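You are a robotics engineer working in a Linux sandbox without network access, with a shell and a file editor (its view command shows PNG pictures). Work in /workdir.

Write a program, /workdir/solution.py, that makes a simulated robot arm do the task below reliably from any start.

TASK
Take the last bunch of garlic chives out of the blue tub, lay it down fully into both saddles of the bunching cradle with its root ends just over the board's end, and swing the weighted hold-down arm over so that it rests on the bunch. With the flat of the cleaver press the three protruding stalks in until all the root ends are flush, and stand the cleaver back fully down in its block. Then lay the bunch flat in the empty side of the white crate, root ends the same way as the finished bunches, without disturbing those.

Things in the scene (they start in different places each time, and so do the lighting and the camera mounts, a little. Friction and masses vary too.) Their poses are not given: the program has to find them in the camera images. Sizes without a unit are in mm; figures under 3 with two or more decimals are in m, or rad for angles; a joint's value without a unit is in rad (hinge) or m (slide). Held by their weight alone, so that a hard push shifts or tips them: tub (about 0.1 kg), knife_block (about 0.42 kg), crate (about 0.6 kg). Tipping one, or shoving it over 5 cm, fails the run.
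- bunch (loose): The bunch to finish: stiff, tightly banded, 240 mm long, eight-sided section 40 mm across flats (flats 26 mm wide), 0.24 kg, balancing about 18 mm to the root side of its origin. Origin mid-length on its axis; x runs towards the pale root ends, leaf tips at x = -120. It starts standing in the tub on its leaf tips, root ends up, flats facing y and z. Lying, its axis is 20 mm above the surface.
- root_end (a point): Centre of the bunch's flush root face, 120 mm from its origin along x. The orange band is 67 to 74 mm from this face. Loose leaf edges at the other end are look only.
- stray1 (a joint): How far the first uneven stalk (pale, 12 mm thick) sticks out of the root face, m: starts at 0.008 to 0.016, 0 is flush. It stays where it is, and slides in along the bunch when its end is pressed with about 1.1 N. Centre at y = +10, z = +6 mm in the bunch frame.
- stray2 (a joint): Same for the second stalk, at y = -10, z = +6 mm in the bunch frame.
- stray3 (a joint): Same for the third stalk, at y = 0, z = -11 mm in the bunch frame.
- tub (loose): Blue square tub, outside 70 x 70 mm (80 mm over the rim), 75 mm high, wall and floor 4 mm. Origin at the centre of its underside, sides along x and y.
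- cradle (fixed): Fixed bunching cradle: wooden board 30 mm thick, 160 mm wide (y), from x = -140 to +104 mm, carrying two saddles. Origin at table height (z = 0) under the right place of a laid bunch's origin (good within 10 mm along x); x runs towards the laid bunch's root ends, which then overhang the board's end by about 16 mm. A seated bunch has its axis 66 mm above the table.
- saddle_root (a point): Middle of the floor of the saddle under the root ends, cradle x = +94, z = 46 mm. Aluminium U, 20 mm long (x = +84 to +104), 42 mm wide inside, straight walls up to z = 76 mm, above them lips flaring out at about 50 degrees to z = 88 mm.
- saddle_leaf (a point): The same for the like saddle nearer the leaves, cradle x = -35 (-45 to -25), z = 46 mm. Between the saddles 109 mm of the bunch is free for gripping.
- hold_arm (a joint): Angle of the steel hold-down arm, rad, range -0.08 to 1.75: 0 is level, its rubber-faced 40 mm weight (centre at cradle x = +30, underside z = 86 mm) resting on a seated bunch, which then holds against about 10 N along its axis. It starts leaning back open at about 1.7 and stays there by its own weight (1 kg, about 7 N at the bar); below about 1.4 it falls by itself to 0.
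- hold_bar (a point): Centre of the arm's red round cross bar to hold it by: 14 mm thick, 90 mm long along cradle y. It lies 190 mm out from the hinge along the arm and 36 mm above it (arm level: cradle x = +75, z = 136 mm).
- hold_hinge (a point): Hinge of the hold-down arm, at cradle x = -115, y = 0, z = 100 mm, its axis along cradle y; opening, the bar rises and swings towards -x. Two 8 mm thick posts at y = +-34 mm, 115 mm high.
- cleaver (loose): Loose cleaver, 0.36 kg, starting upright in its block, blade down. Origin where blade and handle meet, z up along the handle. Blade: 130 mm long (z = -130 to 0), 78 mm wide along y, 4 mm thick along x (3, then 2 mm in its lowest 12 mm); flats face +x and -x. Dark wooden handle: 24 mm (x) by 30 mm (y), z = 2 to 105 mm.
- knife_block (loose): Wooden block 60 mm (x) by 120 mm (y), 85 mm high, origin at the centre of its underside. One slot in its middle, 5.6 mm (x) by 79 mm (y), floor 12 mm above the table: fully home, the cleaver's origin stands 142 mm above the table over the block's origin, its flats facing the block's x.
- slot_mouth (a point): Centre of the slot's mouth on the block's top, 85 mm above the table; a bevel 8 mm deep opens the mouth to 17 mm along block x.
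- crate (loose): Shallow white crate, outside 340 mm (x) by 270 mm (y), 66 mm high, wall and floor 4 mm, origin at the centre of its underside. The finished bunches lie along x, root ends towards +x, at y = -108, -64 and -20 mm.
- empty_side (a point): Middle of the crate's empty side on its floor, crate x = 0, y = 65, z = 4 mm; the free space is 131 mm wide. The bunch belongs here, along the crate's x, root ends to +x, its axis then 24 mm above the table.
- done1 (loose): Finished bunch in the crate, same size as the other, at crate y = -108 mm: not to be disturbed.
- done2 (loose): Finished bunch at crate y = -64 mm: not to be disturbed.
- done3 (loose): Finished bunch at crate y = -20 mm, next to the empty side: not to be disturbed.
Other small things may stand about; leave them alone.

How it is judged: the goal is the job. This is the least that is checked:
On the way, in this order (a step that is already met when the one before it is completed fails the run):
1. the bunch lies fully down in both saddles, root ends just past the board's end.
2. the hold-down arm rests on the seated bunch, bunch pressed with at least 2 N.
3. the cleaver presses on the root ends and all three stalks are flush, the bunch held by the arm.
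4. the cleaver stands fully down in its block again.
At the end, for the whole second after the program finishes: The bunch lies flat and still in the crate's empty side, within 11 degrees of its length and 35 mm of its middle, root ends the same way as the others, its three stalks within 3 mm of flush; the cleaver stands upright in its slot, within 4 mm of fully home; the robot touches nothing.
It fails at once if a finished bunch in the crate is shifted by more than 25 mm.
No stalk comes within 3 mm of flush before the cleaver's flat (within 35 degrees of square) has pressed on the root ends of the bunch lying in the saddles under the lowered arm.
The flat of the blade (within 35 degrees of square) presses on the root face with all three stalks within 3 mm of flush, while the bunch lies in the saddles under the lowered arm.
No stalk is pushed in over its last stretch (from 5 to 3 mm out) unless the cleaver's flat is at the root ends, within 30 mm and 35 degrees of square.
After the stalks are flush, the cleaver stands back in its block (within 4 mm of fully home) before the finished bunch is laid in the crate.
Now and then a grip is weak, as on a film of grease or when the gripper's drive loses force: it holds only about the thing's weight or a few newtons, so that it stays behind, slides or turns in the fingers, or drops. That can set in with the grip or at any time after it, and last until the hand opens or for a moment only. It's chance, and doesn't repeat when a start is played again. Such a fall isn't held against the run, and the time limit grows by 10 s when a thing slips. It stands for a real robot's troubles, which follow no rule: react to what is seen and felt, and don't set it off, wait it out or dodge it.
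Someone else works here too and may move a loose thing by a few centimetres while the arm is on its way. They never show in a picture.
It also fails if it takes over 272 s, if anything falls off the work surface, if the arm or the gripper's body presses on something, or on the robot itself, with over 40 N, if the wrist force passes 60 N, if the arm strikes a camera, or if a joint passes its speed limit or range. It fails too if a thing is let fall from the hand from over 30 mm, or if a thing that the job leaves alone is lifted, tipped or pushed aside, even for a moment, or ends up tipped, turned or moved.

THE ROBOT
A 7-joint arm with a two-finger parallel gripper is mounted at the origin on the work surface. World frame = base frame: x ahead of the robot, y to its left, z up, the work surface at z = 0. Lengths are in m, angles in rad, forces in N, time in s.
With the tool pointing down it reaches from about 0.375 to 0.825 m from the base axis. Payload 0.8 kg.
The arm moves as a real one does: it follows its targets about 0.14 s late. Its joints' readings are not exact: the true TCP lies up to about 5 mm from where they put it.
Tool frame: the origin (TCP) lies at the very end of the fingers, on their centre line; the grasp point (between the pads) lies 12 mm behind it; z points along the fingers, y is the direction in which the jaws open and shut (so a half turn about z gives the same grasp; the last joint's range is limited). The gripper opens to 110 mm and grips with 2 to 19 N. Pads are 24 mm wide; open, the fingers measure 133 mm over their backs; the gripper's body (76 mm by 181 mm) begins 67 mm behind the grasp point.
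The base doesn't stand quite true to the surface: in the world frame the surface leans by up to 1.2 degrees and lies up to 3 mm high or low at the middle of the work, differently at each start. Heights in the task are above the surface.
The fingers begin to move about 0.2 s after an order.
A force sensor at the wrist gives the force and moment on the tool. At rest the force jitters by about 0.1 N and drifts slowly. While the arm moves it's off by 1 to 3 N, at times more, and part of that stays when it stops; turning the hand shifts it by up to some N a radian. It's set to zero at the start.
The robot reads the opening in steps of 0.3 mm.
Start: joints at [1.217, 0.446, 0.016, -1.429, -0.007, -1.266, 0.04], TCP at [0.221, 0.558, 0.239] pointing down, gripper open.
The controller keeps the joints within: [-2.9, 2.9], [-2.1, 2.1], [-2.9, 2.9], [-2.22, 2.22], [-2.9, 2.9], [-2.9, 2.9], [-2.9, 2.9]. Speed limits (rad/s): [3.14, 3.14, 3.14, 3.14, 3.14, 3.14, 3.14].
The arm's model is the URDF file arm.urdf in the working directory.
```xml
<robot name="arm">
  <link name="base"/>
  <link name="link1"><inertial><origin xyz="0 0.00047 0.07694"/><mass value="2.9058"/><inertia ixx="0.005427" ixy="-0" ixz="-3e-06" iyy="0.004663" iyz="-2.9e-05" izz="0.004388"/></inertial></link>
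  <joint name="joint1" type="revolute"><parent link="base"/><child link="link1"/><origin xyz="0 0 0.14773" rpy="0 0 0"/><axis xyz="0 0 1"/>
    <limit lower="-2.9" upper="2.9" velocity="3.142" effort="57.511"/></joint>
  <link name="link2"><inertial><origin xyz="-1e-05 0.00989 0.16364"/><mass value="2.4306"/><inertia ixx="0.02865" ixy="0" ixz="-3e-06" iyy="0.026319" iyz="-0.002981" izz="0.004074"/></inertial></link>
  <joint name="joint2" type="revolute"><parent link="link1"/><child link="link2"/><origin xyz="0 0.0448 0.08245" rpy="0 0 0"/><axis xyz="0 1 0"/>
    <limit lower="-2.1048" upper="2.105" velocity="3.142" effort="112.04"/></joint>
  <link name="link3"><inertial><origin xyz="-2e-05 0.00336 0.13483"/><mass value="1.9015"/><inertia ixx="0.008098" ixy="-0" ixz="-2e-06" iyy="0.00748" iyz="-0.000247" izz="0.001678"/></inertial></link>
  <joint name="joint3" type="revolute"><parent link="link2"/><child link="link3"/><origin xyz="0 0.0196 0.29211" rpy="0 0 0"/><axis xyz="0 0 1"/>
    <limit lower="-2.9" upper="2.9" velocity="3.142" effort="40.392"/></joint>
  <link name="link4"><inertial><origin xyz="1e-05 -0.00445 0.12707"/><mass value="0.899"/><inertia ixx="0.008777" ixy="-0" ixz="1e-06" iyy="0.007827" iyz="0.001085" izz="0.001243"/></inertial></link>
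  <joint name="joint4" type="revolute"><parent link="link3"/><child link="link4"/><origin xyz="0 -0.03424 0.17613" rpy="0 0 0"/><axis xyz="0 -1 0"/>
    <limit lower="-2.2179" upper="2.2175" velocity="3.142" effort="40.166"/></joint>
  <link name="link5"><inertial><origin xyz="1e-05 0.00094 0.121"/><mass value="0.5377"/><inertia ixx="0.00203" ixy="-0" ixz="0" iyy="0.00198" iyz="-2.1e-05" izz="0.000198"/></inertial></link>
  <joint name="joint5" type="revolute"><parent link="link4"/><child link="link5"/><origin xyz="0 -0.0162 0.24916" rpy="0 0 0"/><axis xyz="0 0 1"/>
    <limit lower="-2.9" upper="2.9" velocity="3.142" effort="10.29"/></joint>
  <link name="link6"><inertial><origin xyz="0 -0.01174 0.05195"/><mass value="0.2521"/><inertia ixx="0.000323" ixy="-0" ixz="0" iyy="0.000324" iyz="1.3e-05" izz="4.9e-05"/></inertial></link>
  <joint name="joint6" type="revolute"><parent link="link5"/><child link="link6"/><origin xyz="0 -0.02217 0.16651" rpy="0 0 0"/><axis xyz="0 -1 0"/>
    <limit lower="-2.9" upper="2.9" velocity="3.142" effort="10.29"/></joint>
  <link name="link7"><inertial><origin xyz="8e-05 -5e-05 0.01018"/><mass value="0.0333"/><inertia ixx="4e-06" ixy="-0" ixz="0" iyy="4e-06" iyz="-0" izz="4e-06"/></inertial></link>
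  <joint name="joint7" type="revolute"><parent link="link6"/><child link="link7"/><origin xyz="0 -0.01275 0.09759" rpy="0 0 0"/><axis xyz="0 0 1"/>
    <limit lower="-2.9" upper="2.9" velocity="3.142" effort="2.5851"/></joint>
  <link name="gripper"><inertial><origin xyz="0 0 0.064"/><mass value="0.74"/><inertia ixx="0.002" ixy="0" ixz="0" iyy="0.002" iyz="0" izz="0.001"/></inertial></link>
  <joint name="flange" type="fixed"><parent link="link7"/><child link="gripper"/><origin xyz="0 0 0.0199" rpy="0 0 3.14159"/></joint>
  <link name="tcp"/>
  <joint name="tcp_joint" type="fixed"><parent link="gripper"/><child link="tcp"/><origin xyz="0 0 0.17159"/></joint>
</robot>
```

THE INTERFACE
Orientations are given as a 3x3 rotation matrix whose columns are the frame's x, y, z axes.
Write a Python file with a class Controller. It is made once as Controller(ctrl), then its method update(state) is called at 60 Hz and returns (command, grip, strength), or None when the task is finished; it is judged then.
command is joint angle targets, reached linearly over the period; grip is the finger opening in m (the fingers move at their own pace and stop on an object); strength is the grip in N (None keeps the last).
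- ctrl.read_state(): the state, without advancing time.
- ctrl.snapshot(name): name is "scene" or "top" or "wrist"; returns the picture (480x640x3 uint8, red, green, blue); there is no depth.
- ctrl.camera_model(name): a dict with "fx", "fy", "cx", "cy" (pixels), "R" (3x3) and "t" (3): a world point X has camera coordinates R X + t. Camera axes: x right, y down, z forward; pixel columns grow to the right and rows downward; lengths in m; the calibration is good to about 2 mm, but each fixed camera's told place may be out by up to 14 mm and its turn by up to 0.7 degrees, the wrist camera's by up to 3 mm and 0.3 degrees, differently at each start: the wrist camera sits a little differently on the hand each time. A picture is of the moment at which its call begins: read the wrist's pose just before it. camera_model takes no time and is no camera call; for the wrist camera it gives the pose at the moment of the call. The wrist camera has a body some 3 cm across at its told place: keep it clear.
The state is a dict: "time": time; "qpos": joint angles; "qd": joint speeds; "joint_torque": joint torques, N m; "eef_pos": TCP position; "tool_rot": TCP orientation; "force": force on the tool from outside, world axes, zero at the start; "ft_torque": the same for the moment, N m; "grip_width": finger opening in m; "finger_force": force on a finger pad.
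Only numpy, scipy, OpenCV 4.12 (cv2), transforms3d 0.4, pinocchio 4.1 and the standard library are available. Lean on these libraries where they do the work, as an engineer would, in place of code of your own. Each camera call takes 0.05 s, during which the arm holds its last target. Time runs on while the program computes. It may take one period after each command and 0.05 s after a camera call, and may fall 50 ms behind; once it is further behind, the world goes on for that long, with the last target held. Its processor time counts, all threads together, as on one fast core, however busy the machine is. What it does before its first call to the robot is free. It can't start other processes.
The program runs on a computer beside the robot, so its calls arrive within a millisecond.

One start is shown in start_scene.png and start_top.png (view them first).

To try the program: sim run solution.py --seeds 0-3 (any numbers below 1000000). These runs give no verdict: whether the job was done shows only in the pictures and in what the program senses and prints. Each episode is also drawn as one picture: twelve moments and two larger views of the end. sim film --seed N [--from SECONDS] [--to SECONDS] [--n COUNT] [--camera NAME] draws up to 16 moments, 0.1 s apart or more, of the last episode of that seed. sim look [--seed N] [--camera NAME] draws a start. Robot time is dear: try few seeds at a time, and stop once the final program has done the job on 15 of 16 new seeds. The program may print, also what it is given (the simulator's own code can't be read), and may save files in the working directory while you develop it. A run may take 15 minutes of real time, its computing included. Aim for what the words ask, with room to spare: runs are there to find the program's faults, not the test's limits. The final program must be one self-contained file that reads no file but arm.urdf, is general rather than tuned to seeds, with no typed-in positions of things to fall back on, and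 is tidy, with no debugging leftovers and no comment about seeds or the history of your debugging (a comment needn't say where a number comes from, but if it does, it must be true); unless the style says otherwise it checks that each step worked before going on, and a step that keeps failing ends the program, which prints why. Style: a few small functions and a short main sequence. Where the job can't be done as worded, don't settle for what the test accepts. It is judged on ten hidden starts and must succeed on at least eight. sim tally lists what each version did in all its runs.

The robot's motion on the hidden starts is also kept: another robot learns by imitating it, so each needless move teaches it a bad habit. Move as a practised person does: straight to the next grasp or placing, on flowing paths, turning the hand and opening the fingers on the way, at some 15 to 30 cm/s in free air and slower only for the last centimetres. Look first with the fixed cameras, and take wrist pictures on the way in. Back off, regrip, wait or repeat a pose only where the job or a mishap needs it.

View /workdir/start_scene.png

View /workdir/start_top.png

```bash
cd /workdir; ls -la; sim --help; sim run --help; sim look --help; sim film --help; nproc; python3 -V; python3 -c "import matplotlib; print(matplotlib.__version__)"
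```

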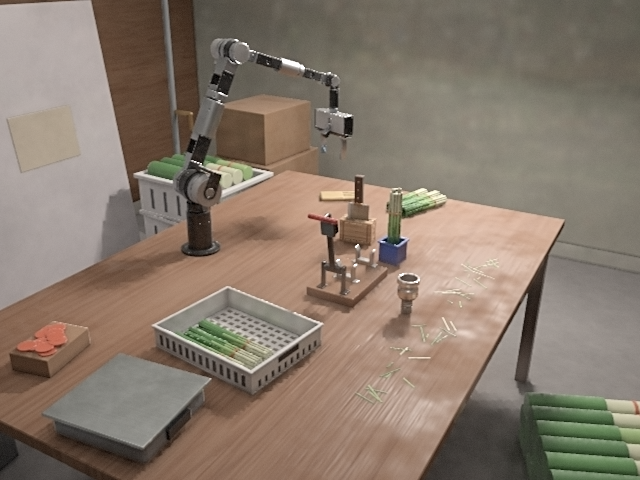

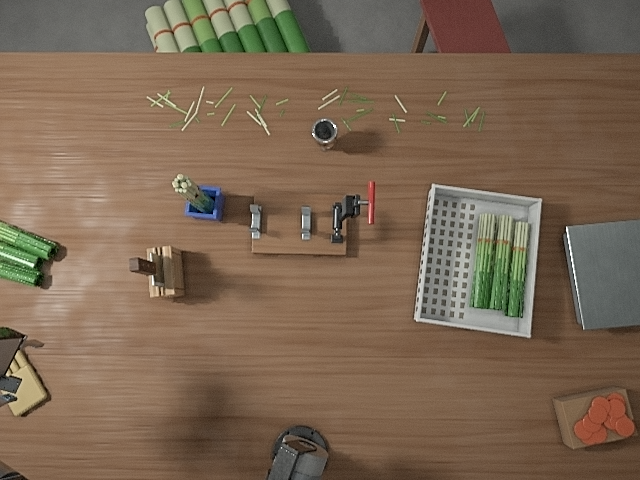

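```text
total 840
drwxr-xr-x  3 agent agent   4096 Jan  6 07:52 .
drwxr-xr-x 23 root  root    4096 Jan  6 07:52 ..
-rw-r--r--  1 agent agent   3439 Jan  1  1970 arm.urdf
drwxr-xr-x  2 agent agent   4096 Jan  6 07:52 pics
-rw-r--r--  1 agent agent 407293 Jan  1  1970 start_scene.png
-rw-r--r--  1 agent agent 433037 Jan  1  1970 start_top.png
usage: sim [-h] {run,look,film,tally} ...

positional arguments:
  {run,look,film,tally}

options:
  -h, --help            show this help message and exit
usage: sim run [-h] [--seeds SEEDS] [--film] program

positional arguments:
  program

options:
  -h, --help     show this help message and exit
  --seeds SEEDS
  --film
usage: sim look [-h] [--seed SEED] [--camera CAMERA]

options:
  -h, --help       show this help message and exit
  --seed SEED
  --camera CAMERA
usage: sim film [-h] [--seed SEED] [--from START] [--to STOP] [--n N]
                [--camera CAMERA]

options:
  -h, --help       show this help message and exit
  --seed SEED
  --from START
  --to STOP
  --n N
  --camera CAMERA
4
Python 3.13.15
Traceback (most recent call last):
  File "<string>", line 1, in <module>
    import matplotlib; print(matplotlib.__version__)
    ^^^^^^^^^^^^^^^^^
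ModuleNotFoundError: No module named 'matplotlib'
```

```bash
cd /workdir; for s in 0 1 2 3 4 5; do sim look --seed $s --camera top; done; sim look --seed 0 --camera wrist; sim look --seed 0; ls pics; sim tally; cat arm.urdf | head -5; pip list 2>/dev/null
```

```text
picture: /workdir/pics/look_1.png
picture: /workdir/pics/look_2.png
picture: /workdir/pics/look_3.png
picture: /workdir/pics/look_4.png
picture: /workdir/pics/look_5.png
picture: /workdir/pics/look_6.png
picture: /workdir/pics/look_7.png
picture: /workdir/pics/look_8.png
look_1.png
look_2.png
look_3.png
look_4.png
look_5.png
look_6.png
look_7.png
look_8.png
no runs yet
<robot name="arm">
  <link name="base"/>
  <link name="link1"><inertial><origin xyz="0 0.00047 0.07694"/><mass value="2.9058"/><inertia ixx="0.005427" ixy="-0" ixz="-3e-06" iyy="0.004663" iyz="-2.9e-05" izz="0.004388"/></inertial></link>
  <joint name="joint1" type="revolute"><parent link="base"/><child link="link1"/><origin xyz="0 0 0.14773" rpy="0 0 0"/><axis xyz="0 0 1"/>
    <limit lower="-2.9" upper="2.9" velocity="3.142" effort="57.511"/></joint>
```

```bash
cd /workdir; python3 -c "
import cv2,numpy as np
im=[cv2.imread(f'pics/look_{i}.png') for i in range(1,9)]
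print([i.shape for i in im])
cv2.imwrite('m.png',np.vstack([np.hstack(im[0:3]),np.hstack(im[3:6])]))
cv2.imwrite('m2.png',np.hstack(im[6:8]))
"
```

View /workdir/m.png

View /workdir/m2.png

```text
[(480, 640, 3), (480, 640, 3), (480, 640, 3), (480, 640, 3), (480, 640, 3), (480, 640, 3), (480, 640, 3), (480, 640, 3)]
```

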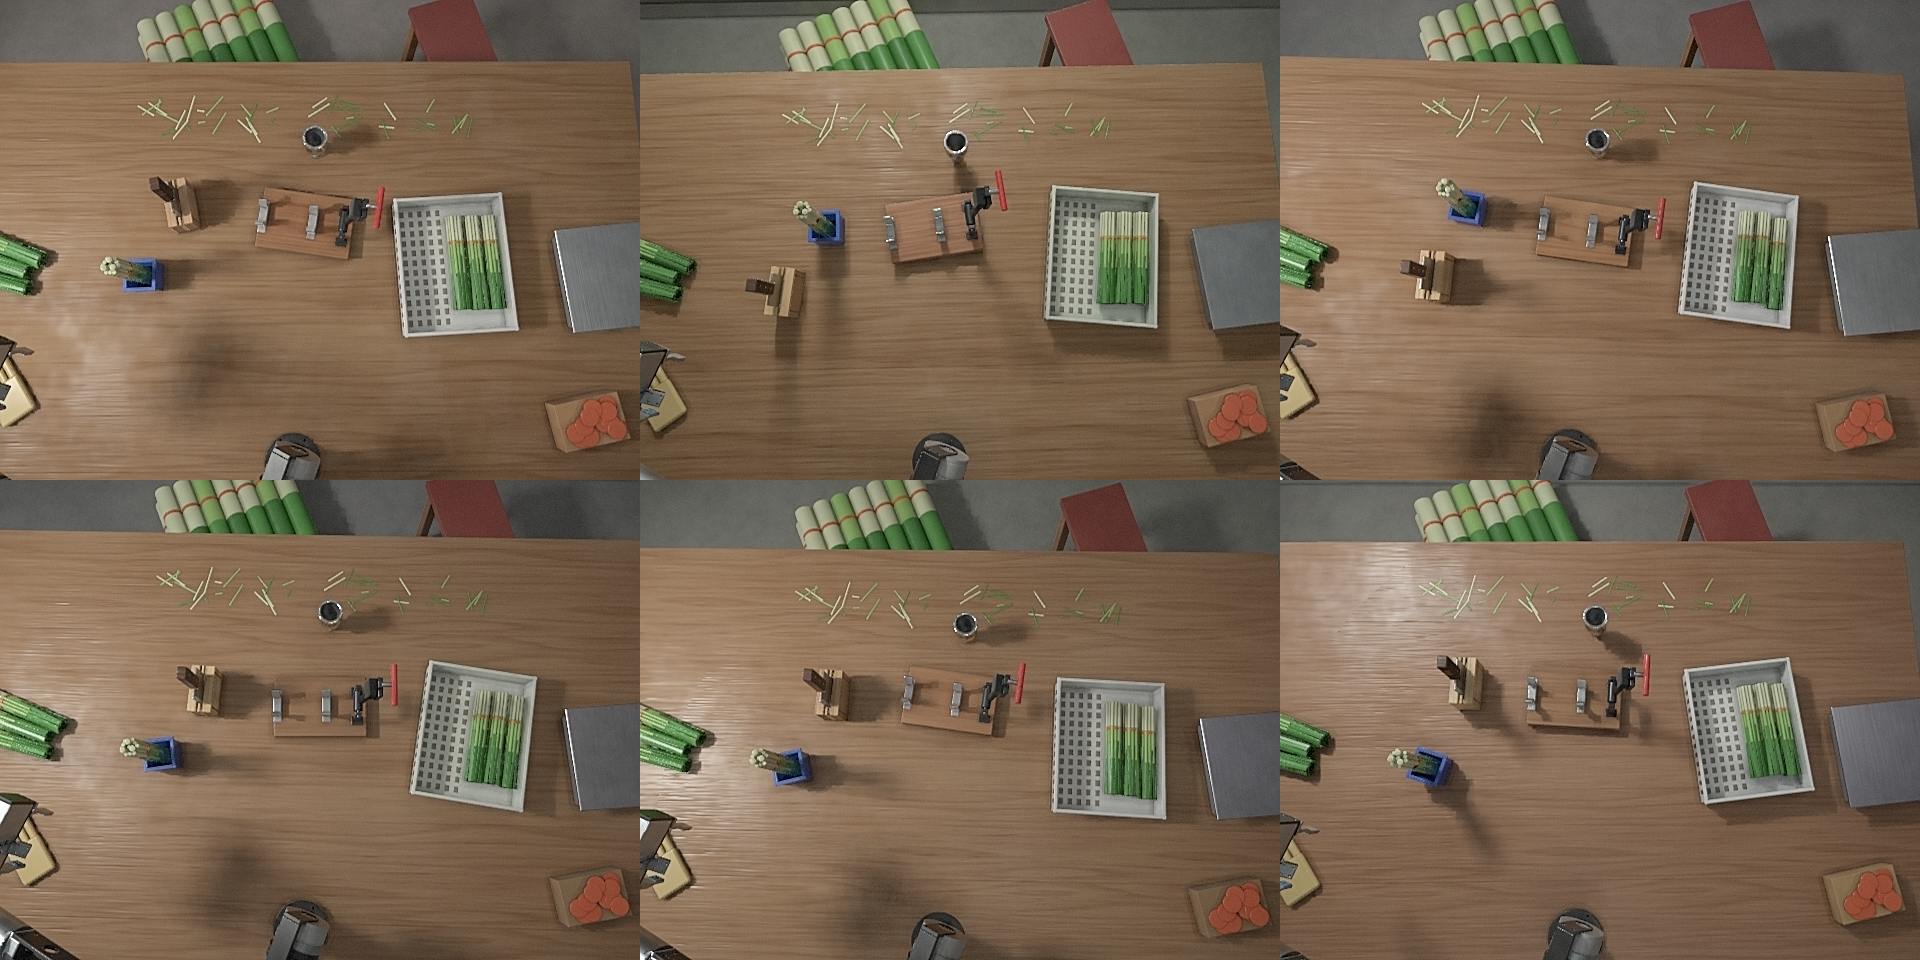

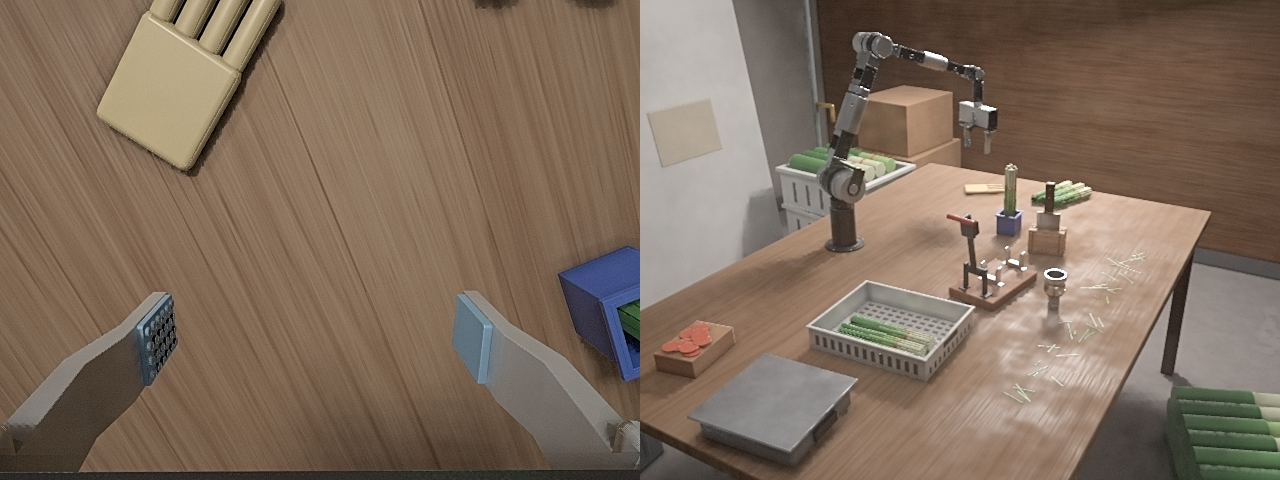

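```bash
mkdir -p /workdir/dev/data; cd /workdir; cat > dev/grab.py <<'E'
import numpy as np, pickle, time, os
class Controller:
    def __init__(s, ctrl):
        s.c=ctrl
        st=ctrl.read_state(); d={'state':st}
        for n in ('top','scene','wrist'):
            d[n]=(ctrl.snapshot(n),ctrl.camera_model(n))
        k=len([f for f in os.listdir('/workdir/dev/data') if f.startswith('start')])
        pickle.dump(d,open(f'/workdir/dev/data/start_{time.time_ns()}.pkl','wb'))
        np.set_printoptions(precision=4,suppress=True)
        print(st)
        for n in ('top','scene','wrist'):
            m=d[n][1]; R=np.array(m['R']); print(n,m['fx'],m['fy'],m['cx'],m['cy'],-R.T@m['t'],R)
        m=d['wrist'][1]; R=np.array(m['R']); T=np.array(st['tool_rot'])
        print('wrist in tool',T.T@(-R.T@m['t']-st['eef_pos']),T.T@R.T)
    def update(s,st): return None
E
time sim run dev/grab.py --seeds 0-1; ls dev/data pics
```

```text
seed 0: ran (1.45 s)
  peaks (forces smoothed over 0.04 s; joint_speed as a share of its limit): {'wrist_N': 0.06, 'joint_speed': 0.0}
  printed:
    {'time': 0.0, 'qpos': array([ 1.2172,  0.4468,  0.0157, -1.4301, -0.0068, -1.2662,  0.0404]), 'qd': array([-0.0007, -0.0003, -0.0007, -0.0001,  0.0004,  0.0013,  0.0002]), 'joint_torque': array([ -0.0545, -21.2553,  -0.6091,   6.903 ,  -0.3354,  -0.02  ,
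             0.0036]), 'eef_pos': array([0.2211, 0.5574, 0.2378]), 'tool_rot': array([[ 0.3689,  0.9295, -0.0007],
           [ 0.9295, -0.3689, -0.0013],
           [-0.0015, -0.0002, -1.    ]]), 'force': array([0., 0., 0.]), 'ft_torque': array([-0.0014, -0.0009, -0.0021]), 'finger_force': 0.0, 'grip_width': 0.109881}
    top 490.70432294514694 490.70432294514694 329.6706540671821 241.88105431729068 [ 0.334 -0.103  1.288] [[-0.013  -0.9999 -0.0099]
     [-0.9852  0.0145 -0.1705]
     [ 0.1706  0.0076 -0.9853]]
    scene 642.084983675293 642.084983675293 323.03149542484397 244.7853451699874 [ 1.3389 -1.6066  0.9357] [[ 0.8796  0.4756  0.005 ]
     [ 0.1949 -0.3509 -0.9159]
     [-0.4339  0.8066 -0.4014]]
    wrist 413.30186382953514 413.30186382953514 317.42674894194465 242.36416778576728 [0.2482 0.621  0.3899] [[ 0.929  -0.3701  0.0003]
     [-0.3572 -0.8964  0.2623]
     [-0.0968 -0.2438 -0.965 ]]
    wrist in tool [ 0.0689  0.0017 -0.1523] [[-0.0013 -0.9654 -0.2609]
     [ 1.     -0.0013  0.0001]
     [-0.0005 -0.2609  0.9654]]
seed 1: ran (1.45 s)
  peaks (forces smoothed over 0.04 s; joint_speed as a share of its limit): {'wrist_N': 0.07, 'joint_speed': 0.0}
  printed:
    {'time': 0.0, 'qpos': array([ 1.2172,  0.4468,  0.0157, -1.4301, -0.0068, -1.2662,  0.0404]), 'qd': array([-0.0008, -0.0001,  0.0006,  0.0012,  0.0003, -0.001 ,  0.0004]), 'joint_torque': array([ -0.2869, -20.8814,  -0.6729,   6.9662,  -0.349 ,   0.0061,
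             0.0034]), 'eef_pos': array([0.2211, 0.5574, 0.2378]), 'tool_rot': array([[ 0.3689,  0.9295, -0.0008],
           [ 0.9295, -0.3689, -0.0013],
           [-0.0015, -0.0002, -1.    ]]), 'force': array([0., 0., 0.]), 'ft_torque': array([ 0.0021, -0.0049,  0.0014]), 'finger_force': 0.0, 'grip_width': 0.109881}
    top 490.70432294514694 490.70432294514694 329.6706540671821 241.88105431729068 [ 0.3277 -0.0737  1.3033] [[-0.0197 -0.9998 -0.0082]
     [-0.9863  0.0208 -0.1636]
     [ 0.1637  0.0048 -0.9865]]
    scene 642.084983675293 642.084983675293 323.03149542484397 244.7853451699874 [ 1.3597 -1.6142  0.8919] [[ 0.8786  0.4775 -0.0046]
     [ 0.1818 -0.3434 -0.9214]
     [-0.4416  0.8087 -0.3886]]
    wrist 413.30186382953514 413.30186382953514 317.42674894194465 242.36416778576728 [0.2482 0.621  0.39  ] [[ 0.929  -0.37    0.0003]
     [-0.3571 -0.8965  0.2623]
     [-0.0968 -0.2438 -0.965 ]]
    wrist in tool [ 0.0689  0.0017 -0.1523] [[-0.0013 -0.9654 -0.2609]
     [ 1.     -0.0014  0.0001]
     [-0.0005 -0.2609  0.9654]]
2 run
dev/data:
start_1799222032337988228.pkl
start_1799222032369894711.pkl

pics:
look_1.png
look_2.png
look_3.png
look_4.png
look_5.png
look_6.png
look_7.png
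look_8.png

real	0m1.740s
user	0m0.023s
sys	0m0.004s
```

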